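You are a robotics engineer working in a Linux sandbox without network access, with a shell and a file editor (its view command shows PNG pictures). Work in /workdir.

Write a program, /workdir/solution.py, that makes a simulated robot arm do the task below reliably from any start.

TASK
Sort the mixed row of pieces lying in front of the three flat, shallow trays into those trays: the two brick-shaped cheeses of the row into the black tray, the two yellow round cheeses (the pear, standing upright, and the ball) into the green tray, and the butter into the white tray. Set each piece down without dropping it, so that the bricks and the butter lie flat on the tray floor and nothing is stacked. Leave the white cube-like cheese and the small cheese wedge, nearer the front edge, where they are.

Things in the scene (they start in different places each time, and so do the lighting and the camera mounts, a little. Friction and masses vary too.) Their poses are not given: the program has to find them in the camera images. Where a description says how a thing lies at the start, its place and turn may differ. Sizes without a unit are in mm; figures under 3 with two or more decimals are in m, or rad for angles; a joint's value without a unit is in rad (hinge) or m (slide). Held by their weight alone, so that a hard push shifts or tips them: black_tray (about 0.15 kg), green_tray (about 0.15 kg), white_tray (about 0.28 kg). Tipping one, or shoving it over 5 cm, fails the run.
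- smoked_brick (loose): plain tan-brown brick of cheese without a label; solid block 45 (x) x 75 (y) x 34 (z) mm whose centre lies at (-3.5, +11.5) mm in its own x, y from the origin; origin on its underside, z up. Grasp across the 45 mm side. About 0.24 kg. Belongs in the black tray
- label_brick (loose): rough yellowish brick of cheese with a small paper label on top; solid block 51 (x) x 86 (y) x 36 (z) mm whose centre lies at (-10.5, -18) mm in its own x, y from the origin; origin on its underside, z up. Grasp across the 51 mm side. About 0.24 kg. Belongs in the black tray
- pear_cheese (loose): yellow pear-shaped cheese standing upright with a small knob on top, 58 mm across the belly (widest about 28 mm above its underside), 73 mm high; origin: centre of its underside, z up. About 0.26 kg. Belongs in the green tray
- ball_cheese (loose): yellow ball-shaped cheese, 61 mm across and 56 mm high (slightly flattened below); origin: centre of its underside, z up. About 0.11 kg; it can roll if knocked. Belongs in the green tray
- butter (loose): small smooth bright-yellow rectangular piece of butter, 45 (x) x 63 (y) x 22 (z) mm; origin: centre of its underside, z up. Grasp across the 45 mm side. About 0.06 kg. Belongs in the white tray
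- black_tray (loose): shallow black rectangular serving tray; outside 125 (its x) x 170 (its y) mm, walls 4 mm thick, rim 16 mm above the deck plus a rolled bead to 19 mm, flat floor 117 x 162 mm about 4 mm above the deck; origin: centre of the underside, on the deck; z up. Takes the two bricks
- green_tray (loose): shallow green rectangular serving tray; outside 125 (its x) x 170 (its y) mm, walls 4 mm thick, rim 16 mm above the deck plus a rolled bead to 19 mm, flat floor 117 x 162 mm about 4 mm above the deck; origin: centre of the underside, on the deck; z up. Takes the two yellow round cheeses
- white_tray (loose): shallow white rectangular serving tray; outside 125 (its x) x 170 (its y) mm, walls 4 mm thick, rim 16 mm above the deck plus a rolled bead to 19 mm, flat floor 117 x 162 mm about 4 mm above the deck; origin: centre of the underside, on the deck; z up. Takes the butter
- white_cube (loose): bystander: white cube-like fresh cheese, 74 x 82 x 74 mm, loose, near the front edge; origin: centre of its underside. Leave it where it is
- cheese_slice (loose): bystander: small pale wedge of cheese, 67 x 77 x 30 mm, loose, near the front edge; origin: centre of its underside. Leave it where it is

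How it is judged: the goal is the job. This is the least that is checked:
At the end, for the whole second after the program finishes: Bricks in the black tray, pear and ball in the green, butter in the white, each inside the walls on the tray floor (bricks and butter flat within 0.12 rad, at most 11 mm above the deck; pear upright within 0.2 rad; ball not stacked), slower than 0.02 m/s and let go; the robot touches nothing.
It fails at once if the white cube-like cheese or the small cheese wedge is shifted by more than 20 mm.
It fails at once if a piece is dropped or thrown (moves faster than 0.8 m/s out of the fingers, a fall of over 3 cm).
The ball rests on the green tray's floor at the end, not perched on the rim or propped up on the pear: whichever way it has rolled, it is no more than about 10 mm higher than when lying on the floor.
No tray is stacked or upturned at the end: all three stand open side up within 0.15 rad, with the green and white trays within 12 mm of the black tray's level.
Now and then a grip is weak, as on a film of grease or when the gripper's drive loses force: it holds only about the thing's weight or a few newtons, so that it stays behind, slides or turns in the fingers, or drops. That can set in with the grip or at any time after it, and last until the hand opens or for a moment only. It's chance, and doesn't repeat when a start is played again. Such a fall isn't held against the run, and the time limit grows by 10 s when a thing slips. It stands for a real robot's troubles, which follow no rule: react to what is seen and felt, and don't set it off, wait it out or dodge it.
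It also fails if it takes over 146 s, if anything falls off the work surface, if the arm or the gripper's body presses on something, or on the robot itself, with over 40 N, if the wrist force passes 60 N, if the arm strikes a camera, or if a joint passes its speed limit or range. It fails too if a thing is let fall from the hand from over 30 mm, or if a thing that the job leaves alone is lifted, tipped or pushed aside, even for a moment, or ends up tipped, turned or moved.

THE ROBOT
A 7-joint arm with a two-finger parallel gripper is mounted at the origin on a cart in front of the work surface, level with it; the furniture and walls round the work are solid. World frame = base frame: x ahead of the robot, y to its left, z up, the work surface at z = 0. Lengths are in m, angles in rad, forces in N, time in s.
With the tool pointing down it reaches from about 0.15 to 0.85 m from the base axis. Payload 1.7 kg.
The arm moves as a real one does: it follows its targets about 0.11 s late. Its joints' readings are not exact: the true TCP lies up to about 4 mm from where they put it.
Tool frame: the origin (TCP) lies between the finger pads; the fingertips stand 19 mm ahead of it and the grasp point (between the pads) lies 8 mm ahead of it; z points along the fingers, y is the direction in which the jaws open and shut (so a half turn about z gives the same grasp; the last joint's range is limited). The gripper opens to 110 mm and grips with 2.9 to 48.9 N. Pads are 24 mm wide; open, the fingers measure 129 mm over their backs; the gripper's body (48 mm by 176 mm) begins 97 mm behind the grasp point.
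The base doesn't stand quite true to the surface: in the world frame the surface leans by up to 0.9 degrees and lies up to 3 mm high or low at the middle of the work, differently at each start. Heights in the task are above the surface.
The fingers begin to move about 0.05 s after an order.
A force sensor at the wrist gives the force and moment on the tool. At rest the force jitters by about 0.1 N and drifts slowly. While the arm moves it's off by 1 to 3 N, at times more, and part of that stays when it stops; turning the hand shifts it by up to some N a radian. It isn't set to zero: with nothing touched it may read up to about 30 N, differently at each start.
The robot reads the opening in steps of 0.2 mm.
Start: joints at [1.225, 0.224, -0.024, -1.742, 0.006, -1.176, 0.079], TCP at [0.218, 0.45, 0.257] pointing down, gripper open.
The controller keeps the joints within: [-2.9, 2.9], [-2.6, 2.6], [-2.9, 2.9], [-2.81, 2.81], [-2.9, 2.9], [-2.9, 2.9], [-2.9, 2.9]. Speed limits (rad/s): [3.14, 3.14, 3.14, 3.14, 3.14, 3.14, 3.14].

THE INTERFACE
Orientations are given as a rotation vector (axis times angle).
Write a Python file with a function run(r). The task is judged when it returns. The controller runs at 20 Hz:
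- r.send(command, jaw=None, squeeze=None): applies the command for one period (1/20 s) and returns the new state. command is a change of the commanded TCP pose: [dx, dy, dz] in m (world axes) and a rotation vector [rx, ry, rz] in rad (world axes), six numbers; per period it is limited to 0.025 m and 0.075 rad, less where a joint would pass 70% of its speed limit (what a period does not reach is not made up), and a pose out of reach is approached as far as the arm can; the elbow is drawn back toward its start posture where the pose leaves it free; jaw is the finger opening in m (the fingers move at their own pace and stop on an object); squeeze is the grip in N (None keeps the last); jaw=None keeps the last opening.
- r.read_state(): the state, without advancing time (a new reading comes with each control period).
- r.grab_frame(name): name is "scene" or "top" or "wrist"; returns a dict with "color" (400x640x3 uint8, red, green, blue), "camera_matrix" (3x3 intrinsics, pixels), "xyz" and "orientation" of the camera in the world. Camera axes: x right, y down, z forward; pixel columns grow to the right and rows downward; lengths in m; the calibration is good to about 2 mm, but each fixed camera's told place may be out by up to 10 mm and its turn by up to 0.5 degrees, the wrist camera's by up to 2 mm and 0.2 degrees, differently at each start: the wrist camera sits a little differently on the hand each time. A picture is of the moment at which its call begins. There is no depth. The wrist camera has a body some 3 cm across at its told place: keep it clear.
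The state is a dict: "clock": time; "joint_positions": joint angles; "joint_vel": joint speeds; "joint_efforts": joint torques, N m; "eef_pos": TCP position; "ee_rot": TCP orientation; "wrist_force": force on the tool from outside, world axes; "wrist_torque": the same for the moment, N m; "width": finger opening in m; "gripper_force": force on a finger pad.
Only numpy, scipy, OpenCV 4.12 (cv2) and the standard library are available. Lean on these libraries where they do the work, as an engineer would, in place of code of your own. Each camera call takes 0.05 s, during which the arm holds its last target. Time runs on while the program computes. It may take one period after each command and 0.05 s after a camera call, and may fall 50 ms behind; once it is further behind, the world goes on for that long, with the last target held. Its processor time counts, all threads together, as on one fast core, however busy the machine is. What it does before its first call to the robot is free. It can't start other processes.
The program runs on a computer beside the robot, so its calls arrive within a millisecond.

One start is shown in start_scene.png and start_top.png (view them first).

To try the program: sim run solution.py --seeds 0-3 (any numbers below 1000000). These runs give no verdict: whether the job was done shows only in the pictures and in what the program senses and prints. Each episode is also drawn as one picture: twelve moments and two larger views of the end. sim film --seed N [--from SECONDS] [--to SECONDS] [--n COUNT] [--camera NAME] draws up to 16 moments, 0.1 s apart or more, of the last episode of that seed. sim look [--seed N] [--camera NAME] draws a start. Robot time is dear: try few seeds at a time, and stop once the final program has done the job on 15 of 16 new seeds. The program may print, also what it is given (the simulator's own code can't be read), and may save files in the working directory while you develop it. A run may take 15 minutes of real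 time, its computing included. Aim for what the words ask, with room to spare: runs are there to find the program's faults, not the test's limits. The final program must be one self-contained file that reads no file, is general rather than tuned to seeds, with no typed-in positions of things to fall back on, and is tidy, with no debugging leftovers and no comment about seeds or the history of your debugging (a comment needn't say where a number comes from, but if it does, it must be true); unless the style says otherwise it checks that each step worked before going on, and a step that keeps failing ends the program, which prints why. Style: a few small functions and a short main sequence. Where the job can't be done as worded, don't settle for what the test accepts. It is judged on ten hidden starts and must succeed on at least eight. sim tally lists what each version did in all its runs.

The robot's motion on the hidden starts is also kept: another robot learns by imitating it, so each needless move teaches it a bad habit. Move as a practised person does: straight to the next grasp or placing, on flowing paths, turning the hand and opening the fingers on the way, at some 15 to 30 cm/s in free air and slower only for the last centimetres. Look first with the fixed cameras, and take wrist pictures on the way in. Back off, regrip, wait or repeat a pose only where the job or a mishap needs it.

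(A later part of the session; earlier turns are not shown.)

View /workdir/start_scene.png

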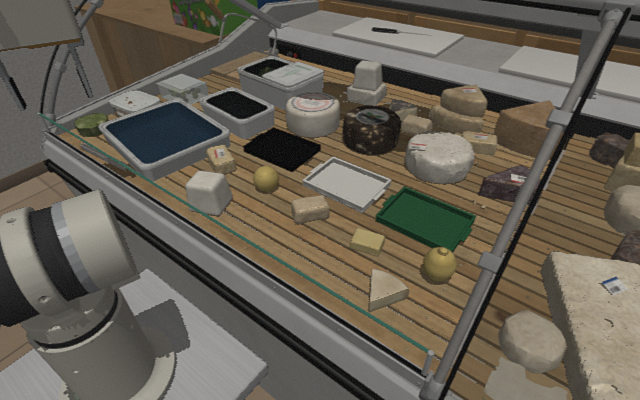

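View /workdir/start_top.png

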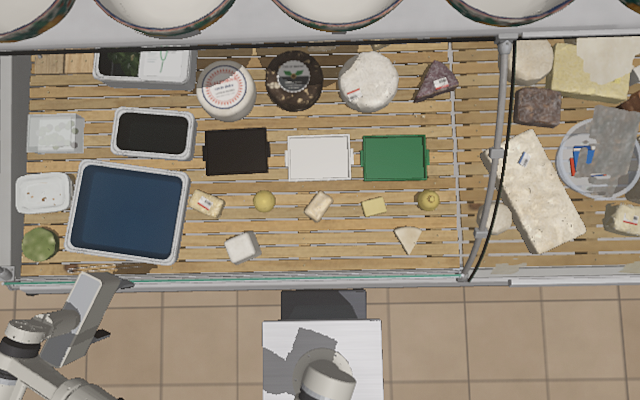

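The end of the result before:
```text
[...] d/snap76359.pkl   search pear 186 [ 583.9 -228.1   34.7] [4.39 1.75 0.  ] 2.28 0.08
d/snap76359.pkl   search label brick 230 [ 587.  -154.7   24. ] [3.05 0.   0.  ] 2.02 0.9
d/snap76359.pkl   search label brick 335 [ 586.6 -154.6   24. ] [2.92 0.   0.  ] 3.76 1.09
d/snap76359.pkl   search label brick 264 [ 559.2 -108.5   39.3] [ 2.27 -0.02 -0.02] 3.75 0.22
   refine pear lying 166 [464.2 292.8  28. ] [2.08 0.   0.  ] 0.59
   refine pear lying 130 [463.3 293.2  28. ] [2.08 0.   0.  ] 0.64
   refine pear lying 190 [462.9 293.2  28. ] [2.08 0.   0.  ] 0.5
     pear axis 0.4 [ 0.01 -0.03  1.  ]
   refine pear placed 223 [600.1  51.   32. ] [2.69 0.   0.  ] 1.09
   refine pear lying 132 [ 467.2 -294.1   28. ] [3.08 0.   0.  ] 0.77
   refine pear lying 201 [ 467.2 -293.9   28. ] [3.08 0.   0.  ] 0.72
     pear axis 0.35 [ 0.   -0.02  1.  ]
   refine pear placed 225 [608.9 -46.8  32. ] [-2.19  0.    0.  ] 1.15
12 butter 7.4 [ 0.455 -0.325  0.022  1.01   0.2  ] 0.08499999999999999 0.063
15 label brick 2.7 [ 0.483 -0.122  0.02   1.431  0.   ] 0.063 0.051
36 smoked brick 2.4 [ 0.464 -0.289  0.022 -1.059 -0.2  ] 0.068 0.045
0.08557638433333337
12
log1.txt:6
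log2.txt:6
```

```bash
cd /workdir && cat solution.py && cat mk.py && sim tally
```

```text
"""Sort a row of cheeses into three trays.

The top camera finds everything; wrist pictures taken on the move refine it by fitting the known
shapes to their outlines. A hand pose is (x, y, z, yaw, lean) of the grasp point: yaw is the heading
of the camera side of the hand, lean a turn about the jaw axis.
"""
import contextlib
import itertools
from dataclasses import dataclass

import cv2
import numpy as np
from scipy.optimize import least_squares, linear_sum_assignment, linprog
from scipy.spatial.transform import Rotation as Rot

PERIOD = 0.05
SPEED, CREEP, TURN_RATE = 0.27, 0.028, 1.15
SQUEEZE = 18.0
GRASP_AHEAD, TIP_AHEAD, FINGER, FULL_OPENING = 0.008, 0.011, 0.0095, 0.11
TRAY_FLOOR, TRAY_INSIDE = 0.004, np.array([0.162, 0.117])
VIEW_HEIGHT, SEARCH_HEIGHT, HEADROOM, SAFE_GAP, RELEASE_GAP = 0.095, 0.135, 0.022, 0.005, 0.004
MAX_LEAN, UPRIGHT = 0.9, 0.35
BODY_ROW = 332              # below this row the wrist camera sees only the gripper's body
TRIES = 5
UP = np.array([0, 0, 1.0, 0, 0])

WORK_AREA = np.array([[0.28, -0.365, 0], [0.70, -0.365, 0], [0.70, 0.36, 0], [0.28, 0.36, 0]])
# Fixed furniture to keep the hand away from: a line and a berth around it.
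FURNITURE = [
    ([[0.25, -0.379, 0.02], [0.30, -0.379, 0.105], [0.364, -0.379, 0.18], [0.44, -0.379, 0.255],
      [0.526, -0.379, 0.318], [0.62, -0.379, 0.37], [0.72, -0.379, 0.41]], 0.02),     # curved post
    ([[0.72, -0.38, 0.41], [0.72, 0.4, 0.41]], 0.025),                                # upper shelf
    ([[0.263, -0.36, 0.08], [0.263, 0.4, 0.08]], 0.01),                               # glass lip
    ([[0.72, -0.2, 0.10], [0.72, 0.3, 0.10]], 0.01),                                  # display behind the trays
    ([[0.32, 0.38, 0.055], [0.55, 0.347, 0.055], [0.70, 0.347, 0.055]], 0.004)]       # tubs on the left
# Colour tests on log(red / green), log(green / blue) and brightness, each 1 for the deck's wood.
COLOURS = {
    "green": lambda warm, yellow, light: ((warm < -0.8) | (warm < 0.1) & (light < 0.9)) & (yellow > 0.55),
    "black": lambda warm, yellow, light: (
        (light < 0.15) | (warm > -0.8) & ((light < 0.28) | (light < 0.65) & (yellow < 0.78))),
    "white": lambda warm, yellow, light: (light > 0.4) & (yellow < 0.42) & (warm > -0.8),
    "not wood": lambda warm, yellow, light: (
        (warm < 0.76) | (warm > 1.6) | (yellow < 0.74) | (yellow > 1.1) & (warm < 0.74 * yellow) | (yellow > 1.4)),
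    "cheese": lambda warm, yellow, light: (
        COLOURS["not wood"](warm, yellow, light) & ~COLOURS["green"](warm, yellow, light)
        & ((light > 0.37) & (yellow > 0.45) | (light > 0.65))),
}


class Mishap(Exception):
    """A step did not work."""


# ---------------------------------------------------------------- shapes

@dataclass(eq=False)
class Thing:
    """A known convex shape, long side along its x. Its pose is x, y, z of its middle, yaw, pitch, roll."""
    name: str
    size: np.ndarray
    points: np.ndarray          # the visible hull, about the middle
    colour: str = "cheese"
    yellow: float = 0.0         # usual yellowness, as in COLOURS
    tray: "Thing" = None        # where it belongs
    is_round: bool = False
    pose: np.ndarray = None
    state: str = "lying"        # lying, held, placed, sorted or lost
    seen_close: bool = False
    mishaps: int = 0

    def cloud(self, pose=None, points=None):
        pose = self.pose if pose is None else pose
        return (self.points if points is None else points) @ rotation(*pose[3:]).T + pose[:3]

    def local(self, points):
        return (points - self.pose[:3]) @ rotation(*self.pose[3:])

    def up(self):
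        return rotation(*self.pose[3:])[:, 2]

    def edge(self):
        """Points on the parts that a hand coming from above could meet."""
        if self.is_round:
            return self.cloud()[::2]
        ring = np.array([[1, 1, 1], [1, -1, 1], [-1, -1, 1], [-1, 1, 1], [1, 1, 1]])
        return self.cloud(points=np.r_[along(ring * self.size / 2), along(ring * (self.size / 2 - [0.005, 0.005, 0]))])


def rotation(yaw, pitch=0.0, roll=0.0):
    return Rot.from_euler("ZYX", [yaw, pitch, roll]).as_matrix()


def wrap(angle, period=2 * np.pi):
    return (angle + period / 2) % period - period / 2


def heading_and_tilt(axis):
    return np.arctan2(axis[1], axis[0]), np.arctan2(np.hypot(*axis[:2]), axis[2])


def along(line, spacing=0.008):
    line = np.array(line)
    return np.vstack([np.linspace(a, b, 2 + int(np.linalg.norm((b - a)[:3]) / spacing)) for a, b in zip(line, line[1:])])


def lathe(radii, heights):
    """Points on a body of revolution."""
    turn = np.linspace(0, 2 * np.pi, 28, endpoint=False)
    return np.vstack([np.c_[r * np.cos(turn), r * np.sin(turn), np.full(len(turn), z)] for r, z in zip(radii, heights)])


def box(size, rounding=0.0):
    signs = np.array(list(itertools.product((-1, 1), repeat=3)))
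    ways = np.array(list(itertools.product((0.0, 1.0), repeat=3)))[1:]
    ways /= np.linalg.norm(ways, axis=1, keepdims=True)
    return np.unique((signs[:, None] * (np.array(size) / 2 - rounding + rounding * ways)).reshape(-1, 3), axis=0)


class World:
    """The trays, the pieces and the bystanders."""

    def __init__(self):
        def thing(name, millimetres, points, **traits):
            return Thing(name, np.array(millimetres) / 1000, points / 1000, **traits)

        self.trays = black, green, white = [
            thing(colour + " tray", (171, 126, 19), box((171, 126, 19)), colour=colour) for colour in ("black", "green", "white")]
        pear = lathe([12, 18, 23.5, 28, 30, 29.6, 26.5, 21, 15, 11, 6], np.array([0, 5, 11, 19, 28, 37, 46, 54, 60, 65, 72]) - 28)
        arc = np.linspace(0.15, np.pi - 0.15, 14)
        self.pieces = [
            thing("smoked brick", (75, 45, 34), box((78, 50, 37), 8), tray=black, yellow=0.45),
            thing("label brick", (86, 51, 36), box((89, 53, 40), 8), tray=black, yellow=0.55),
            thing("butter", (63, 45, 22), box((63, 44, 23), 4), tray=white, yellow=0.95),
            thing("pear", (58, 58, 73), pear, tray=green, yellow=1.5, is_round=True),
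            thing("ball", (61, 61, 56), lathe(30.7 * np.sin(arc), 29 * np.cos(arc)), tray=green, yellow=1.5, is_round=True)]
        self.cheeses = self.pieces + [thing("cube", (82, 74, 74), box((82, 74, 74), 10), yellow=0.1),
                                      thing("wedge", (77, 67, 30), box((77, 67, 30), 15), yellow=0.4)]
        self.furniture = np.vstack([np.pad(along(line), ((0, 0), (0, 1)), constant_values=berth) for line, berth in FURNITURE])
        self.sightings, self.level = [], np.zeros(2)

    def note_level(self, y, height):
        """Take one more sighting of the deck's height into the line that gives its level from left to right."""
        self.sightings.append((y, height))
        ys, heights = np.transpose(self.sightings)
        usual = np.array([0.008, 0.003])        # slope and height
        self.level = usual * least_squares(
            lambda line: np.r_[(np.polyval(line * usual, ys) - heights) / 0.0025, line], self.level / usual, loss="soft_l1", ftol=1e-3).x
        for tray in self.trays:
            tray.pose[2] = np.polyval(self.level, tray.pose[1]) + tray.size[2] / 2

    def others(self, but):
        return [t for t in self.cheeses if t is not but and t.state != "lost"]

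    def obstacles(self, but=None):
        """Points (x, y, z, berth) on the furniture and on all things but one."""
        return np.r_[self.furniture, np.pad(np.vstack([t.edge() for t in self.trays + self.others(but)]), ((0, 0), (0, 1)))]

    def ground(self, spot):
        """Height of the deck or tray floor at a spot."""
        in_tray = any((np.abs(t.local(spot[:3])[:2]) < TRAY_INSIDE / 2).all() for t in self.trays)
        return np.polyval(self.level, spot[1]) + TRAY_FLOOR * in_tray

    def resting(self, piece, pose):
        """The pose in which a piece rests at that place: on the ground, or propped up by what is under it."""
        pose, ground, half = pose.copy(), self.ground(pose), piece.size[:2] / 2
        if piece.mishaps and not piece.is_round and abs(pose[5]) < 1:
            pose[4:] = 0
            under = (self.obstacles(piece)[len(self.furniture):, :3] - [*pose[:2], 0]) @ rotation(pose[3])
            under = under[(np.abs(under[:, :2]) < half - 0.004).all(1)]
            if len(under):      # its underside is the lowest plane that clears those points and the ground
                under = np.r_[under, np.c_[half * [[1, 1], [1, -1], [-1, 1], [-1, -1]], np.full(4, ground)]]
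                plane = linprog([0, 0, 1], -np.c_[under[:, :2], np.ones(len(under))], -under[:, 2],
                                bounds=[(-0.6, 0.6), (-0.6, 0.6), (None, None)]).x
                pose[4:], ground = np.arctan(plane[:2]) * [-1, 1], plane[2] - np.abs(plane[:2]) @ half
        pose[2] += ground - piece.cloud(pose)[:, 2].min()
        return pose


# ---------------------------------------------------------------- seeing

def disk(diameter):
    return cv2.getStructuringElement(cv2.MORPH_ELLIPSE, (int(diameter) | 1,) * 2)


class Picture:
    """A camera frame, with its colours measured against the wood of the deck."""

    def __init__(self, frame, pieces=()):
        self.origin = np.array(frame["xyz"])
        self.matrix = frame["camera_matrix"] @ Rot.from_rotvec(frame["orientation"]).as_matrix().T
        self.focal = frame["camera_matrix"][0, 0]
        red, green, blue = cv2.split(cv2.GaussianBlur(frame["color"].astype(np.float32), (5, 5), 0.75) + 4)
        self.layers = np.array([cv2.log(red / green), cv2.log(green / blue), green])
        self.hidden = np.pad(np.zeros(np.subtract(green.shape, 8), np.uint8), 4, constant_values=1)
        deck = self.paint([WORK_AREA]) > self.paint([piece.cloud() for piece in pieces], 8)
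        wood = self.layers[:, ::3, ::3][:, deck[::3, ::3]]
        wood = wood[:, (wood[0] > 0.05) & (wood[1] > 0.2) & (wood[2] > 45)]
        if wood.shape[1] < 200:
            raise Mishap("the deck is not in the picture")
        yellow, light = np.median(wood[1]), np.percentile(wood[2], 75)
        wood = wood[:, np.abs(wood[1] / yellow - 1) < 0.2]
        # Shade and over-exposure change the wood's warmth, so it is taken as a function of brightness.
        cuts = (wood.shape[1] * np.array([0.05, 0.15, 0.4, 0.7, 0.86, 0.95])).astype(int)
        warm, _, level = np.transpose([np.median(band, axis=1) for band in np.split(wood[:, wood[2].argsort()], cuts, 1)])
        self.layers[0] /= np.interp(np.arange(260), level, warm).astype(np.float32)[green.astype(np.intp)]
        self.layers[1:] /= np.float32([yellow, light])[:, None, None]

    def project(self, points):
        p = (points - self.origin) @ self.matrix.T
        return p[:, :2] / np.maximum(p[:, 2:], 0.01)

    def rays(self, pixels):
        rays = np.c_[pixels, np.ones(len(pixels))] @ np.linalg.inv(self.matrix).T
        return rays / np.linalg.norm(rays, axis=1, keepdims=True)

    def pixels(self, length, place):
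        return length * self.focal / np.linalg.norm(place[:3] - self.origin)

    def paint(self, clouds, rim=0):
        """Mask of the convex bodies spanned by the clouds, grown by rim pixels."""
        canvas = np.zeros_like(self.hidden)
        for cloud in clouds:
            hull = cv2.convexHull(self.project(cloud).round().astype(np.int32))
            cv2.fillConvexPoly(cv2.polylines(canvas, [hull], True, 1, 2 * int(rim) + 1), hull, 1)
        return canvas

    def blobs(self, colour, region, grain, least_yellow=-np.inf):
        """Outlines of the patches of a colour in a region that are thicker than grain pixels, largest first."""
        x, y, w, h = cv2.boundingRect(region)
        if min(w, h) < grain:
            return []
        layers, region = self.layers[:, y:y + h, x:x + w], region[y:y + h, x:x + w]
        mask = region & COLOURS[colour](*layers) & (layers[1] > least_yellow)
        if colour == "cheese":      # drop the thin gaps between the slats, then bridge labels and highlights
            mask = cv2.morphologyEx(mask, cv2.MORPH_OPEN, disk(0.65 * grain), borderValue=0)
            bridge = 2 * int(1.3 * grain) + 1
            mask = cv2.morphologyEx(np.pad(mask, bridge), cv2.MORPH_CLOSE, np.ones((bridge, bridge), np.uint8))
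            mask = mask[bridge:-bridge, bridge:-bridge] & region
        else:
            mask = cv2.medianBlur(mask, 3)
        mask = cv2.morphologyEx(mask, cv2.MORPH_OPEN, disk(grain), borderValue=0)
        loops = cv2.findContours(mask, cv2.RETR_EXTERNAL, cv2.CHAIN_APPROX_NONE, offset=(x, y))[0]
        return [c[:, 0] for c in sorted(loops, key=cv2.contourArea, reverse=True)]

    def traits(self, blob, place):
        """A blob's yellowness, and the strength and centre of a thin reddish mark such as the string on the pear."""
        (x, y, w, h), mm = cv2.boundingRect(blob), self.pixels(0.001, place)
        warm, yellow, _ = self.layers[:, y:y + h, x:x + w]
        inside = cv2.fillConvexPoly(np.zeros((h, w), np.uint8), cv2.convexHull(blob - np.int32([x, y])), 1)
        inside = cv2.erode(inside & ~self.hidden[y:y + h, x:x + w], disk(5), borderValue=0) > 0
        warm = cv2.GaussianBlur(np.where(inside, warm, np.median(warm[inside])), (0, 0), 0.7 * mm)
        marks = cv2.morphologyEx(warm, cv2.MORPH_TOPHAT, disk(max(5, 9 * mm)))
        strength = np.percentile(marks[inside], 99)
        mark = cv2.morphologyEx((marks >= 0.6 * strength).astype(np.uint8), cv2.MORPH_CLOSE, disk(4 * mm))
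        loops = cv2.findContours(mark, cv2.RETR_EXTERNAL, cv2.CHAIN_APPROX_NONE, offset=(x, y))[0]
        return np.median(yellow[inside]), strength, cv2.minEnclosingCircle(max(loops, key=len))[0]

    def rough_pose(self, blob, height):
        rays = self.rays(blob)
        spots = self.origin + rays * (height - self.origin[2]) / rays[:, 2:]
        (x, y), (a, b), turn = cv2.minAreaRect(spots[:, :2].astype(np.float32))
        return np.array([x, y, height, np.radians(turn + (90 if b > a else 0)), 0, 0])


def outside(flat, outline):
    """Signed pixel distances of an outline from the convex hull of some image points."""
    hull = flat[cv2.convexHull(flat.astype(np.float32), returnPoints=False)[:, 0]]
    edges = np.roll(hull, -1, 0) - hull
    normals = edges[:, ::-1] * [1, -1] / (np.linalg.norm(edges, axis=1, keepdims=True) + 1e-9)
    return (outline @ normals.T - (hull * normals).sum(1)).max(1) + 0.5


def fit(picture, thing, outline, start, free):
    """The pose that best explains an outline, varying the free coordinates; and its misfit in pixels."""
    units, outline = np.diag([0.01, 0.01, 0.007, 0.3, 0.15, 0.15])[free], outline[::len(outline) // 80 + 1]

    def errors(step, keep=1):
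        return np.r_[outside(picture.project(thing.cloud(start + step @ units)), outline), step] * keep

    rough = least_squares(errors, np.zeros(len(free)), loss="soft_l1", ftol=1e-2, max_nfev=10)
    keep = np.r_[np.abs(rough.fun[:-len(free)]) < 2.5, np.ones(len(free))]
    step = least_squares(errors, rough.x, args=(keep,), method="lm", ftol=1e-2, max_nfev=15).x
< truncated lines 283-556 >
...ces left to go at which to take pictures: at the top of the rise and before the descent, where the hand is slow."""
    legs = np.linalg.norm(np.diff(corners, axis=0)[:, :3], axis=1)
    return [legs[-1]] + ([legs[1:].sum() - 0.012] if legs[0] > 0.01 else [])


def next_piece(world, hand):
    """A piece in trouble, else the first uncrowded one in the order with the least empty travel."""
    todo = [p for p in world.pieces if p.state in ("lying", "lost", "held")]
    urgent = [p for p in todo if p.state != "lying" or p.mishaps]
    if urgent or not todo:
        return min(urgent, key=lambda p: p.state, default=None)
    ends = {p: slot(p, world)[:2] for p in todo}
    order = min(itertools.permutations(todo), key=lambda order: sum(
        np.linalg.norm(p.pose[:2] - last) for p, last in zip(order, [hand[:2]] + [ends[q] for q in order])))
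    for piece in order:
        with contextlib.suppress(Mishap):
            if plan_grasp(piece, world, hand)[0] < 3:
                return piece
    return order[0]


# ---------------------------------------------------------------- moving

class Arm:
    """The robot, commanded in hand poses. It keeps the pose of a held piece up to date."""

    def __init__(self, robot):
        self.robot, self.state = robot, robot.read_state()
        self.pose = self.measured()
        self.forces = [self.state["wrist_force"]]
        self.load, self.grip_width, self.slide_bias = None, 0.0, 0.0

    def measured(self):
        turn = Rot.from_rotvec(self.state["ee_rot"]) * Rot.from_euler("x", np.pi)
        return np.r_[self.state["eef_pos"] - turn.apply([0, 0, GRASP_AHEAD]), turn.as_euler("ZYX")[:2]]

    def step(self, move=np.zeros(5), jaw=None):
        before, after, hand = rotation(*self.pose[3:]), rotation(*(self.pose + move)[3:]), self.measured()
        command = np.r_[move[:3] + GRASP_AHEAD * (after - before)[:, 2], Rot.from_matrix(after @ before.T).as_rotvec()]
        self.state = self.robot.send(command, jaw=jaw, squeeze=SQUEEZE)
        self.pose = self.pose + move
        self.forces = self.forces[-19:] + [self.state["wrist_force"]]
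        if self.load:
            now, pose = self.measured(), self.load.pose
            turn = rotation(*now[3:]) @ rotation(*hand[3:]).T
            angles = Rot.from_matrix(turn @ rotation(*pose[3:])).as_euler("ZYX")
            self.load.pose = np.r_[now[:3] + turn @ (pose[:3] - hand[:3]), angles]

    def follow(self, moves, looks=(), look=None, jaw=None):
        """Make the moves; returns False if a contact stops them. With each distance in looks left to go, look()
        is called and may return a new goal to blend in. The fingers go to jaw once they are above the cheeses."""
        looks = sorted(looks, reverse=True)
        while len(moves):
            left = np.linalg.norm(moves[:, :3], axis=1).sum()
            try:
                if self.load and self.state["width"] < self.grip_width - 0.012:
                    raise Mishap("it slipped out of the fingers")
                if looks and left < looks[0]:
                    looks = [distance for distance in looks if distance < left - 0.025]
                    moves = self.redirect(moves, look(not looks))
            except Mishap:
                for move, share in zip(moves, (0.7, 0.4, 0.15)):
                    self.step(move * share)
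                raise
            move, moves = moves[0], moves[1:]
            self.step(move, jaw if self.measured()[2] > 0.08 else None)
            push, speed = self.forces[-1] - np.median(self.forces, axis=0), np.linalg.norm(move[:3]) / PERIOD
            if -push @ move[:3] / PERIOD > speed * (3 if move[2] < 0 and speed < 2 * CREEP else 9):
                self.step(np.r_[np.clip(self.measured()[:3] - self.pose[:3], -0.014, 0.014), 0, 0])
                return False
        return True

    def redirect(self, moves, goal):
        if goal is None:
            return moves
        change = goal - self.pose - moves.sum(0)
        blend = np.hanning(int(8 + 20 * np.abs(change[3:]).max()))[1:-1]
        moves = np.pad(moves, ((0, max(0, len(blend) - len(moves))), (0, 0)))
        moves[:len(blend)] += np.outer(blend / blend.sum(), change)
        return moves

    def set_jaw(self, opening):
        """Move the fingers, wait until they rest and return their opening."""
        widths = []
        while len(widths) < 4 or (np.ptp(widths[-2:]) > 0.0015 and len(widths) < 30):
            self.step(jaw=opening)
            widths.append(self.state["width"])
        return widths[-1]

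    def picture(self, world):
        """A wrist picture in which the fingers are marked as hiding the scene."""
        hand, boxes = self.measured(), hand_boxes(self.state["width"])[:4]
        picture = Picture(self.robot.grab_frame("wrist"), world.pieces)
        picture.hidden |= picture.paint([(box(2 * b[3:]) + b[:3]) @ rotation(*hand[3:]).T + hand[:3] for b in boxes], 4)
        picture.hidden[BODY_ROW:] = 1
        return picture


# ---------------------------------------------------------------- the job

def check_placed(picture, world):
    """Confirm that the piece just let go stands properly in its tray."""
    for piece in (p for p in world.pieces if p.state == "placed"):
        piece.state = "sorted" if refine(picture, piece, world) and is_sorted(piece) else "lost"
        piece.mishaps += piece.state == "lost"
        print("  check", piece.name, piece.state)  #DEV


def check_grip(arm, picture, world):
    """If the held piece has clearly slid or turned between the pads, take that into its pose and break off."""
    piece, yaw = arm.load, arm.measured()[3]
    slid, turned = shift_in_hand(picture, piece, world, yaw)
    slid = np.clip(np.nan_to_num(slid - arm.slide_bias), 0, 0.02)
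    if slid > 0.01 or abs(turned) > UPRIGHT:
        turn = Rot.from_rotvec(rotation(yaw)[:, 1] * turned) * Rot.from_euler("ZYX", piece.pose[3:])
        piece.pose = np.r_[piece.pose[:2], piece.pose[2] - slid, turn.as_euler("ZYX")]
        raise Mishap("it shifted in the fingers")


def pick(arm, piece, world):
    """Go to a piece, looking on the way in, and grip it."""
    piece.pose = world.resting(piece, piece.pose)
    cost, goal, (opening, width) = plan_grasp(piece, world, arm.pose)
    print("  grasp", goal.round(3), round(opening, 3), round(cost, 2))  #DEV
    offset, sightings = goal[:4] - piece.pose[:4], []
    nearest_tray = min(world.trays, key=lambda tray: abs(tray.pose[1] - piece.pose[1]))

    def look(last):
        picture = arm.picture(world)
        check_placed(picture, world)
        refine(picture, nearest_tray, world)
        sightings.append(refine(picture, piece, world))
        if last and not any(sightings) and abs(goal[4]) < 0.4:
            raise Mishap("it is not where it was seen before")
        return np.r_[piece.pose[:4] + offset, goal[4]]

    corners = route(arm.pose, goal, world, opening, least_height=VIEW_HEIGHT)
    moves = moves_along(corners, 0.02 if piece.mishaps else 0.003)
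    looks = corner_looks(corners) + ([] if world.sightings else [corners[-2][2] - goal[2] + early for early in (0.06, 0.13)])
    if not arm.follow(moves, looks, look, opening):
        if arm.pose[2] > piece.pose[2] + offset[2] + 0.006:
            raise Mishap("the hand met something on the way to it")
        arm.step(UP * 0.003)
    gripped = arm.set_jaw(0.0)
    print("  gripped", round(gripped, 4), round(arm.state["gripper_force"], 1), arm.state["clock"])  #DEV
    if not width - 0.008 < gripped < opening - 0.004:
        raise Mishap(f"the fingers closed to {gripped * 1000:.0f} mm, not {width * 1000:.0f} mm")
    hand = arm.measured()
    jaws = rotation(hand[3])[:, 1]          # closing centres the piece and squares it up
    piece.pose[:3] -= jaws * (jaws @ (piece.pose[:3] - hand[:3]))
    piece.pose[3] += wrap(hand[3] - piece.pose[3], np.pi / 2)
    arm.load, arm.grip_width, piece.state = piece, gripped, "held"
    arm.slide_bias = shift_in_hand(arm.picture(world), piece, world, hand[3])[0]


def place(arm, piece, world):
    """Carry the held piece to its slot, lower it until it touches, and let go."""
    tray, opening = piece.tray, max(arm.grip_width, piece.size[1]) + 2 * RELEASE_GAP
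    goal = plan_place(piece, world, arm.measured(), opening)
    print("  place", goal.round(3))  #DEV
    offset, spare = goal[:4] - tray.pose[:4], UP * 0.03

    def look(last):
        picture = arm.picture(world)
        check_grip(arm, picture, world)
        refine(picture, tray, world)
        return np.r_[tray.pose[:4] + offset, goal[4]] - spare

    corners = route(arm.pose, goal, world, arm.grip_width, load=piece)
    moves = moves_along(corners[:-1] + [goal - spare], spare[2] + 0.009)
    touched = not arm.follow(moves, [distance + spare[2] for distance in corner_looks(corners)], look)
    miss = arm.measured()[:3] - tray.pose[:3] - offset[:3]
    print("  touched", touched, (1000 * miss).round(1), arm.state["clock"])  #DEV
    if not touched or np.hypot(*miss[:2]) > 0.008 or miss[2] > 0.022:
        raise Mishap("it did not come down on the tray's floor")
    arm.load, piece.state = None, "placed"
    arm.set_jaw(opening)


def withdraw(arm, world):
    """Lift the hand clear of the last piece and check that piece."""
    arm.follow(moves_along([arm.pose, arm.pose + UP * max(0, 0.11 - arm.pose[2])]))
    check_placed(arm.picture(world), world)


def recover(arm, piece, world):
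    """After a mishap, keep a piece that is still well held; otherwise free the hand and give the piece up as lost."""
    width = arm.set_jaw(None)
    arm.pose = arm.measured()
    if arm.load and width > arm.grip_width - 0.012:
        return
    dangling = arm.load and width > 0.006 and arm.state["gripper_force"] > 1
    arm.load, piece.state = None, "lost"
    if dangling:                # still caught by the fingertips: lower it rather than let it fall
        arm.follow(moves_along([arm.pose, arm.pose - UP * (arm.pose[2] - 0.01)], arm.pose[2] - 0.01))
    if arm.state["gripper_force"] > 1:
        arm.set_jaw(min(width + 0.016, FULL_OPENING))


def look_from_above(arm, world, spot):
    goal = np.r_[np.clip(spot[:2], [0.33, -0.26], [0.6, 0.3]), SEARCH_HEIGHT, np.clip(arm.pose[3], -1.2, 1.9), 0]
    if not arm.follow(moves_along(route(arm.pose, goal, world, 0.08, least_height=0.1)[:-2] + [goal]), jaw=0.085):
        raise Mishap("the hand met something while looking for it")
    picture = arm.picture(world)
    check_placed(picture, world)
    for tray in world.trays:
        if tray.seen_close and abs(tray.pose[1] - goal[1]) < 0.13:
            refine(picture, tray, world)
    return picture


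def find(arm, piece, world):
    """Find a lost piece: from above where it was last, or else with the top camera and the arm out of the way."""
    picture = look_from_above(arm, world, piece.pose)
    if not search(picture, piece, world):
        aside = np.r_[0.25, 0.33, 0.22, arm.pose[3].clip(0, 1.6), 0]
        arm.follow(moves_along([arm.pose, aside]))
        if not (search(Picture(arm.robot.grab_frame("top")), piece, world)
                and search(look_from_above(arm, world, piece.pose), piece, world)):
            raise Mishap("it is not to be seen")
    mate_waiting = any(p.tray is piece.tray and p is not piece and p.state != "sorted" for p in world.pieces)
    in_the_way = mate_waiting and np.linalg.norm((piece.pose[:3] - slot(piece, world))[:2]) > 0.012
    piece.state = "sorted" if is_sorted(piece) and not in_the_way else "lying"
    if piece.mishaps:           # it may have knocked a sorted neighbour as it fell
        for other in world.pieces:
            if other is not piece and other.state == "sorted" and np.linalg.norm((other.pose - piece.pose)[:2]) < 0.075:
                other.state = "placed"


def sort_piece(arm, piece, world):
    if piece.state == "lost":
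        find(arm, piece, world)
    if piece.state == "lying":
        pick(arm, piece, world)
    if piece.state == "held":
        place(arm, piece, world)
    if all(p.state in ("placed", "sorted") for p in world.pieces):
        withdraw(arm, world)


def run(r):
    cv2.setNumThreads(1)
    world = World()
    arm = Arm(r)
    try:
        survey(Picture(r.grab_frame("top")), world)
    except Mishap as why:
        return print(f"Stopped: {why}.")
    while piece := next_piece(world, arm.pose):
        print(piece.name, piece.state, piece.pose.round(3), arm.state["clock"])  #DEV
        try:
            if piece.mishaps < TRIES:
                sort_piece(arm, piece, world)
                continue
            raise Mishap("it keeps ending up wrong in its tray")
        except Mishap as why:
            piece.mishaps += 1
            print(f"{piece.name}: {why}.")
            if piece.mishaps >= TRIES:
                return print(f"Stopped: the {piece.name} failed {TRIES} times.")
            recover(arm, piece, world)
    print("All five pieces are in their trays.")
# dev build: solution + recorder
import sys
s=open('solution.py').read()+'''

_run=run
def run(r):
    import pickle,traceback
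    rec=dict(st=[],fr=[])
    class P:
        def read_state(s):
            rec["s0"]=r.read_state();return rec["s0"]
        def send(s,c,jaw=None,squeeze=None):
            st=r.send(c,jaw=jaw,squeeze=squeeze);rec['st'].append((np.array(c),jaw,st));return st
        def grab_frame(s,n):
            f=r.grab_frame(n);rec['fr'].append((n,f,rec['st'][-1][2] if rec['st'] else None));return f
    try: _run(P())
    except Exception: print(traceback.format_exc())
    finally:
        k='%05d'%(int(abs(rec['fr'][0][1]['xyz'][0])*1e7)%100000);print('rec',k)
        pickle.dump(rec,open('/workdir/d/rec%s.pkl'%k,'wb'))
'''
open('dev.py','w').write(s)
version 1, cap.py: 8 runs, on seeds 0-7; peak wrist force 0 N, highest fall 0 mm, largest shift of a thing to be left alone 0 mm
version 2, cap2.py: 1 runs, on seeds 6; peak wrist force 1 N, highest fall 0 mm, largest shift of a thing to be left alone 0 mm
version 3, dev.py: 2 runs, on seeds 3-4; peak wrist force 55 N, highest fall 0 mm, largest shift of a thing to be left alone 0 mm
version 4, dev.py: 2 runs, on seeds 3-4; peak wrist force 19 N, highest fall 0 mm, largest shift of a thing to be left alone 0 mm
version 5, devh.py: 1 runs, on seeds 7; peak wrist force 20 N, highest fall 0 mm, largest shift of a thing to be left alone 0 mm
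version 6, devh.py: 1 runs, on seeds 7; peak wrist force 21 N, highest fall 7 mm, largest shift of a thing to be left alone 0 mm
version 7, dev.py: 6 runs, on seeds 10-15; peak wrist force 24 N, highest fall 0 mm, largest shift of a thing to be left alone 0 mm
version 8, dev.py: 6 runs, on seeds 14,16-20; peak wrist force 24 N, highest fall 0 mm, largest shift of a thing to be left alone 0 mm
version 9, devh.py: 2 runs, on seeds 17,19; peak wrist force 32 N, highest fall 46 mm, largest shift of a thing to be left alone 0 mm
The program as it stands hasn't run.
```

```bash
cd /workdir && sed -n 280,560p solution.py
```

```bash
cd /workdir && cat t6.py; cat hook.py; cat fn.sh; cat ed.py; ls d | head -50
```

```text
    rough = least_squares(errors, np.zeros(len(free)), loss="soft_l1", ftol=1e-2, max_nfev=10)
    keep = np.r_[np.abs(rough.fun[:-len(free)]) < 2.5, np.ones(len(free))]
    step = least_squares(errors, rough.x, args=(keep,), method="lm", ftol=1e-2, max_nfev=15).x
    return start + step @ units, np.minimum(np.abs(errors(step)), 5).mean()


def survey(picture, world):
    """Find the trays, the pieces and the bystanders in the top camera's picture."""
    for tray in world.trays:
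        blobs = picture.blobs(tray.colour, picture.paint([WORK_AREA]), 11)
        if not blobs:
            raise Mishap(f"the {tray.name} is not to be seen")
        tray.pose = fit(picture, tray, blobs[0], picture.rough_pose(blobs[0], tray.size[2] / 2), [0, 1, 3])[0]
    front = picture.paint([np.minimum(WORK_AREA, [min(t.pose[0] for t in world.trays), 1, 1])])
    blobs = picture.blobs("not wood", front & ~picture.paint([t.cloud() for t in world.trays], 1), 9)[:10]
    if len(blobs) < len(world.cheeses):
        raise Mishap("some of the cheeses are not to be seen")
    poses = [[picture.rough_pose(blob, -t.points[:, 2].min()) for blob in blobs] for t in world.cheeses]
    cost = np.zeros((len(world.cheeses), len(blobs)))
    for j, blob in enumerate(blobs):
        yellow, marks, _ = picture.traits(blob, poses[0][j])
        for i, thing in enumerate(world.cheeses):
            cost[i, j] = (np.abs(outside(picture.project(thing.cloud(poses[i][j])), blob)).mean()
                          + 3 * abs(yellow - thing.yellow) + {"pear": -5, "ball": 5}.get(thing.name, 0) * min(marks, 0.3)
                          + (0 if thing.tray else 20 * poses[i][j][0]))      # bystanders stand nearer the front
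    for thing, starts, j in zip(world.cheeses, poses, linear_sum_assignment(cost)[1]):
        thing.pose = fit(picture, thing, blobs[j], starts[j], [0, 1, 3])[0]


def outlines(picture, thing, world, region):
    """For each patch of a thing's colour in a region: the patch, and the part of its outline that is really seen."""
    region = region & ~picture.paint([t.cloud() for t in world.others(thing)], 3) & ~picture.hidden
    inner = cv2.erode(region, disk(7))
    grain = max(7, picture.pixels(0.013, thing.pose))
    for blob in picture.blobs(thing.colour, region, grain, thing.yellow / 2 if thing.tray else -np.inf):
        outline = blob[inner[blob[:, 1], blob[:, 0]] > 0]
        if len(outline):        # labels, highlights and a tray's contents bite into an outline
            outline = outline[outside(blob.astype(float), outline) > (-1.5 if thing.tray else -14)]
        if len(outline) > picture.pixels(0.03 if thing.state == "held" else 0.02 + 0.45 * thing.size[:2].sum(), thing.pose):
            yield blob, outline


def nearby_outline(picture, thing, world, reach):
    return next(outlines(picture, thing, world, picture.paint([thing.cloud()], picture.pixels(reach, thing.pose))), (None, None))


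def pear_axis(picture, blob, pose):
    """Direction from the pear's middle to the string round its neck, or None if that is not seen."""
    _, strength, centre = picture.traits(blob, pose)
    if strength < 0.2:
        return None
    ray, to_middle = picture.rays([centre])[0], pose[:3] - picture.origin
    aside = ray * (ray @ to_middle) - to_middle
    axis = aside - ray * np.sqrt(max(0.036 ** 2 - aside @ aside, 0))
    print("     pear axis", round(strength, 2), (axis / np.linalg.norm(axis)).round(2))  #DEV
    return axis / np.linalg.norm(axis)


def fit_resting(picture, piece, world, outline, pose):
    """Pose and misfit of a piece that rests near a pose."""
    free = [0, 1] if piece.is_round else [0, 1, 3]
    for _ in range(2 if piece.mishaps else 1):
        pose, error = fit(picture, piece, outline, world.resting(piece, pose), free)
    return pose, error


def fit_anew(picture, piece, world, blob, outline, pose):
    """Like fit_resting, for a piece that may have fallen over."""
    def tilted(*angles):
        return fit_resting(picture, piece, world, outline, np.r_[pose[:3], angles])

    pose, error = tilted(pose[3], 0, 0)
    heading = picture.rough_pose(blob, pose[2])[3]
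    if piece.name == "pear":
        axis = pear_axis(picture, blob, pose)
        if axis is None:        # only a fallen pear hides its string
            return min((tilted(heading + turn, 1.75, 0) for turn in (0, np.pi)), key=lambda fitted: fitted[1])
        return tilted(*heading_and_tilt(axis), 0) if axis[2] < np.cos(UPRIGHT) else (pose, error)
    if not piece.is_round and error > 1.2:
        on_side = tilted(heading, 0, np.pi / 2)
        if on_side[1] < error - (1.2 if pose[4:].any() else 0.6):
            return on_side
    return pose, error


def fit_tray(picture, tray, world, outline):
    """Pose and misfit of a tray. Its apparent size also tells the deck's height."""
    pose, error = fit(picture, tray, outline, tray.pose, [0, 1, 2, 3])
    if error < 2:
        world.note_level(pose[1], pose[2] - tray.size[2] / 2)
    pose, error = fit(picture, tray, outline, tray.pose, [0, 1, 3])
    return (pose + tray.pose) / 2 if tray.seen_close else pose, error


def refine(picture, thing, world):
    """Improve a resting thing's pose from a wrist picture; tell whether it was seen where expected."""
    blob, outline = nearby_outline(picture, thing, world, 0.016 if thing.seen_close else 0.025)
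    if blob is None:
        return False
    if not thing.tray:
        pose, error = fit_tray(picture, thing, world, outline)
    elif thing.state == "placed":
        pose, error = fit_anew(picture, thing, world, blob, outline, thing.pose)
    else:
        pose, error = fit_resting(picture, thing, world, outline, thing.pose)
    print("   refine", thing.name, thing.state, len(outline), (pose[:3] * 1000).round(1), pose[3:].round(2), round(error, 2))  #DEV
    if error > 2.6:
        return False
    if not thing.seen_close:        # the top camera's error is shared by all that only it has seen
        for other in world.trays + world.cheeses:
            if other is not thing and not other.seen_close:
                other.pose[:2] += pose[:2] - thing.pose[:2]
    thing.pose, thing.seen_close = pose, True
    return True


def search(picture, piece, world):
    """Look for a piece that may lie anywhere and any way up; tell whether it was found."""
    found = []
    for blob, outline in itertools.islice(outlines(picture, piece, world, picture.paint([WORK_AREA], 15)), 4):
        off_colour = abs(picture.traits(blob, piece.pose)[0] - piece.yellow)
        rough = picture.rough_pose(blob, -piece.points[:, 2].min())
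        pose, error = fit_anew(picture, piece, world, blob, outline, rough)
        print("   search", piece.name, len(outline), (pose[:3] * 1000).round(1), pose[3:].round(2), round(error, 2), round(off_colour, 2))  #DEV
        if error < 3 and off_colour < 0.3 * piece.yellow + 0.15:
            found.append((error + off_colour + 3 * np.linalg.norm(pose[:2] - piece.pose[:2]), pose))
    if found:
        piece.pose = min(found, key=lambda option: option[0])[1]
    return bool(found)


def shift_in_hand(picture, piece, world, yaw):
    """How far a held piece seems to have slid down (nan if unclear) and turned about the jaws from its pose."""
    blob, outline = nearby_outline(picture, piece, world, 0.012)
    if blob is None:
        return np.nan, 0.0
    pose, error = fit(picture, piece, outline, piece.pose, [2])
    overlapped = (picture.paint([piece.cloud()], 4) & picture.paint([t.cloud() for t in world.others(piece)])).any()
    axis = pear_axis(picture, blob, pose) if piece.name == "pear" else None
    before, after = np.array([piece.up(), piece.up() if axis is None else axis]) @ rotation(yaw)
    print("   inhand", len(outline), "slid", round((piece.pose[2] - pose[2]) * 1000, 1), "turned", round(np.arctan2(*after[::2]) - np.arctan2(*before[::2]), 2), round(error, 2), overlapped)  #DEV
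    slid = np.nan if overlapped or error > 3 else piece.pose[2] - pose[2]
    return slid, wrap(np.arctan2(*after[::2]) - np.arctan2(*before[::2]))


def is_sorted(piece):
    inside = np.abs(piece.tray.local(piece.cloud())[:, :2]) < TRAY_INSIDE / 2 + 0.003
    return inside.all() and piece.up()[2] > np.cos(0.1)


# ---------------------------------------------------------------- planning

def hand_boxes(opening):
    """Centres and half sizes, from the grasp point, of the fingers, their carriages, the body, camera, neck and wrist."""
    fingers = [[0, side * (opening + FINGER) / 2, 0.046 - TIP_AHEAD, 0.012, FINGER / 2, 0.046] for side in (-1, 1)]
    carriages = [[0, side * (opening / 2 + 0.022), 0.088, 0.015, 0.022, 0.01] for side in (-1, 1)]
    return np.array(fingers + carriages + [[0, 0, 0.137, 0.024, 0.088, 0.04], [0.056, 0.009, 0.168, 0.033, 0.017, 0.017],
                                           [0, 0, 0.24, 0.023, 0.023, 0.065], [0, 0, 0.34, 0.045, 0.045, 0.04]])


def intrusion(pose, opening, points):
    """How much nearer than SAFE_GAP the hand at a pose comes to the points."""
    points = points[np.linalg.norm(points[:, :2] - pose[:2], axis=1) < 0.13 + 0.4 * abs(pose[4])]
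    boxes = hand_boxes(opening)
    beyond = np.abs(((points[:, :3] - pose[:3]) @ rotation(*pose[3:]))[:, None] - boxes[:, :3]) - boxes[:, 3:]
    gaps = np.linalg.norm(np.maximum(beyond, 0), axis=2) + np.minimum(beyond.max(2), 0) - points[:, 3:]
    return SAFE_GAP - gaps.min(initial=SAFE_GAP)


def cheapest(options, points):
    """Of (cost, hand pose, openings) options, the best once crowding is counted."""
    best = (np.inf,)
    for cost, pose, openings in sorted(options, key=lambda option: option[0]):
        turn = pose[3] - np.arctan2(pose[1], pose[0])
        # Keep within the last joint's range, and the tool out of line with the forearm.
        if cost < best[0] and abs(turn) < 2.6 and pose[4] * np.cos(turn) > -0.55:
            depth = max(intrusion(pose + UP * rise, opening, points) for opening in openings for rise in (0, 0.045, 0.09))
            cost += 700 * depth + 3500 * max(0, depth - 0.003)
            best = min(best, (cost, pose, openings), key=lambda option: option[0])
    if best[0] > 60:
        raise Mishap("there is no room for the hand")
    return best


def grasp_ways(piece, hand):
    """(yaw, lean, cost) of the ways to hold a piece."""
    if piece.is_round:
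        sides = [(hand[3] + turn, 0) for turn in np.arange(-3, 3.01, 0.2)]
    else:                       # across the long side only if the short side is out of reach
        sides = [(wrap(piece.pose[3] + k * np.pi / 2), 6 * (k % 2)) for k in range(4)]
    heading, tilt = heading_and_tilt(piece.up())
    if tilt < 0.15:
        return [(yaw, lean, cost + 6 * abs(lean)) for yaw, cost in sides for lean in (0, 0.2, -0.2, 0.35, -0.35)]
    # To right it, the jaws go along the axis of the tilt, and pick and place share the turn back.
    # Where there is no room for that, it is first carried into its tray as it lies.
    heading += 0 if piece.is_round else wrap(piece.pose[3] - heading, np.pi / 2)
    return [(wrap(heading + (way < 0) * np.pi), way * lean, 3 * max(lean, tilt - lean))
            for way in (1, -1) for lean in np.arange(0, MAX_LEAN + 0.01, 0.15)] + [(yaw, 0, cost + 5 + 3 * tilt) for yaw, cost in sides]


def plan_grasp(piece, world, hand):
    """Cost, hand pose, opening and expected width of the best grasp on a piece."""
    cloud, options = piece.cloud(), []
    for yaw, lean, cost in grasp_ways(piece, hand):
        jaws = np.array([-np.sin(yaw), np.cos(yaw), 0])
        width = piece.size[np.abs(jaws @ rotation(*piece.pose[3:])).argmax()]
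        tips = 0.015 if piece.is_round else 0.018 if width > 0.07 else 0.009      # above its lowest point
        height = cloud[:, 2].min() + tips + TIP_AHEAD * np.cos(lean) + 0.012 * abs(np.sin(lean))
        cost += 0.5 * abs(yaw - hand[3]) + 0.2 * abs(yaw - 0.5)
        for gap, higher, extra in ((0.011, 0, 0), (0.006, 0, 0.8), (0.008, np.ptp(cloud[:, 2]) / 3 - tips / 3, 4)):
            opening = min(max(width, np.ptp(cloud @ jaws) - 0.004) + 2 * gap, FULL_OPENING)
            options.append((cost + extra, np.r_[piece.pose[:2], height + higher, yaw, lean], (opening, width)))
    return cheapest(options, world.obstacles(piece))


def slot(piece, world):
    """The spot on its tray's floor where a piece should stand."""
    tray, sideways = piece.tray, 0.0
    for mate in (t for t in world.pieces if t is not piece and t.tray is tray):
        own, other = tray.local(piece.pose[:3]), tray.local(mate.pose[:3])
        side = -np.sign(other[0]) if (abs(other[:2]) < TRAY_INSIDE / 2).all() else np.sign(own[0] - other[0])
        sideways = side * (0.039 if piece.is_round else 0.059 - piece.size[1] / 2)
    return tray.cloud(points=np.array([sideways, 0, TRAY_FLOOR - tray.size[2] / 2]))


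def plan_place(piece, world, hand, opening):
    """The hand pose that sets the held piece upright in its slot."""
    spot, held = slot(piece, world), (piece.pose[:3] - hand[:3]) @ rotation(*hand[3:])
    up = piece.up() @ rotation(hand[3])
    lean = np.clip(hand[4] - np.arctan2(up[0], up[2]) * (abs(up[1]) < 0.7), -MAX_LEAN, MAX_LEAN)
    lowest = ((piece.cloud() - piece.pose[:3]) @ rotation(*hand[3:]) @ rotation(0, lean)[2]).min()
    spot[2] -= lowest
    if "brick" in piece.name:       # the bricks lie across the tray
        yaws = wrap(hand[3] - piece.pose[3] + piece.tray.pose[3] + np.array([np.pi, -np.pi]) / 2)
    else:
        yaws = hand[3] + np.arange(-4, 4.01, 0.2)
    options = [(abs(yaw - hand[3]), np.r_[spot - rotation(yaw, lean) @ held, yaw, lean], (opening,)) for yaw in yaws]
    return cheapest(options, world.obstacles(piece))[1]


def moves_along(corners, creep=0.0):
    """Per-period moves along the corners, rounded off; the last `creep` of the way down is slow."""
    corners = corners[:-1] + [corners[-1] + UP * creep, corners[-1]]
    moves = [np.zeros(5)]
    for i, leg in enumerate(np.diff(corners, axis=0)):
        speed = CREEP if i == len(corners) - 2 else SPEED if leg[:2].any() else 0.75 * SPEED
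        count = int(np.ceil(max(np.linalg.norm(leg[:3]) / speed, np.linalg.norm(leg[3:]) / TURN_RATE) / PERIOD))
        moves += [leg / max(count, 1)] * count
    window = np.hanning(12)[1:-1] / np.hanning(12).sum()
    return np.transpose([np.convolve(axis, window) for axis in np.transpose(moves)])[1:]


def route(start, goal, world, opening, load=None, least_height=0.0):
    """Corners of a way up, over or past whatever is in between, and down to the goal."""
    points = world.obstacles(load)
    points = points[points[:, 2] < 0.095, :3]
    body = np.array([[0.012, opening / 2 + FINGER, -TIP_AHEAD - 0.005 * abs(start[4])]])
    if load:
        body = np.r_[body, (load.cloud() - start[:3]) @ rotation(start[3])]
    reach, choices = np.abs(body[:, :2]).max(0) + 0.016, []
    for swerve in ((0, 0), (0.04, 0), (-0.04, 0), (0, 0.04), (0, 0.08)):
        corners = [start.copy(), (start + goal) / 2 + np.r_[swerve, 0, 0, 0], goal.copy()]
        top = max(points[(np.abs((points - pose[:3]) @ rotation(pose[3])[:, :2]) < reach).all(1), 2].max(initial=0)
                  for pose in along(corners, 0.025))
        height = max(top + HEADROOM - body[:, 2].min(), least_height, goal[2] + 0.02)
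        for corner, start_share in zip(corners, (1, 0.5, 0)):
            corner[2] = height + start_share * max(start[2] - height, 0)
        crowding = max(intrusion(pose, opening, world.furniture) for pose in along(corners, 0.03))
        choices.append((height + 0.5 * np.hypot(*swerve) + 20 * crowding, corners))
        if height < max(0.08, least_height + 0.025) and not crowding:
            break
    print("   route", [round(float(c[0]), 3) for c in choices])  #DEV
    return [start] + min(choices, key=lambda choice: choice[0])[1] + [goal]


def corner_looks(corners):
    """Distances left to go at which to take pictures: at the top of the rise and before the descent, where the hand is slow."""
    legs = np.linalg.norm(np.diff(corners, axis=0)[:, :3], axis=1)
    return [legs[-1]] + ([legs[1:].sum() - 0.012] if legs[0] > 0.01 else [])
```

```text
import sys;sys.argv=['','False','x'];exec(open('ut.py').read().split('res=[]')[0])
import contextlib,io
for k in sorted(glob.glob('d/snap*.pkl')):
    for c in pickle.load(open(k,'rb')):
        if c[1][0]!='wrist': continue
        if c[0]=='search' and k[6:11] in('76359','61469'):
            p,t,w,f=load(c);print(k,end='');S.search(p,t,w)
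        if c[0]=='refine' and c[2]=='pear':
            p,t,w,f=load(c);S.refine(p,t,w)

# dev only: let go in mid-carry, low down, the first time a piece is carried
_step=Arm.step;_done={}
def step(self,move=np.zeros(5),jaw=None):
    p=self.load
    if p and p.name in HOOK and p.name not in _done and p.pose[0]>p.tray.pose[0]-HOOK[p.name]:
        _done[p.name]=1;print('HOOK drop',p.pose.round(3))
        for k in range(3): _step(self,move,self.grip_width+0.02)
        self.state['width']=0.0;self._fake=6;return
    _step(self,move,jaw)
    if getattr(self,'_fake',0)>0: self._fake-=1;self.state['width']=0.0
    elif self.load and self.state['gripper_force']<.5 and self.state['width']>self.grip_width+.01: self.state['width']=0.0
Arm.step=step
mkhook () 
{ 
    python3 mk.py;
    ( cat dev.py;
    echo "HOOK=$1";
    cat hook.py ) > devh.py
}
s=open('solution.py').read()
def rep(a,b):
    global s
    assert a in s,a
    s=s.replace(a,b)
def between(a,b,new):
    global s
    i=s.index(a);j=s.index(b,i);s=s[:i]+new+s[j:]
def save(): open('solution.py','w').write(s)
cap0.pkl
cap1.pkl
cap2.pkl
cap3.pkl
cap4.pkl
cap5.pkl
cap6.pkl
cap7.pkl
rec01815.pkl
rec08946.pkl
rec12335.pkl
rec21173.pkl
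rec31635.pkl
rec43245.pkl
rec44608.pkl
rec61469.pkl
rec76359.pkl
rec76510.pkl
rec78169.pkl
rec82820.pkl
rec90905.pkl
rec98774.pkl
snap12335.pkl
snap21173.pkl
snap31635.pkl
snap43245.pkl
snap61469.pkl
snap76359.pkl
snap76510.pkl
snap90905.pkl
sw0.pkl
tops.pkl
```

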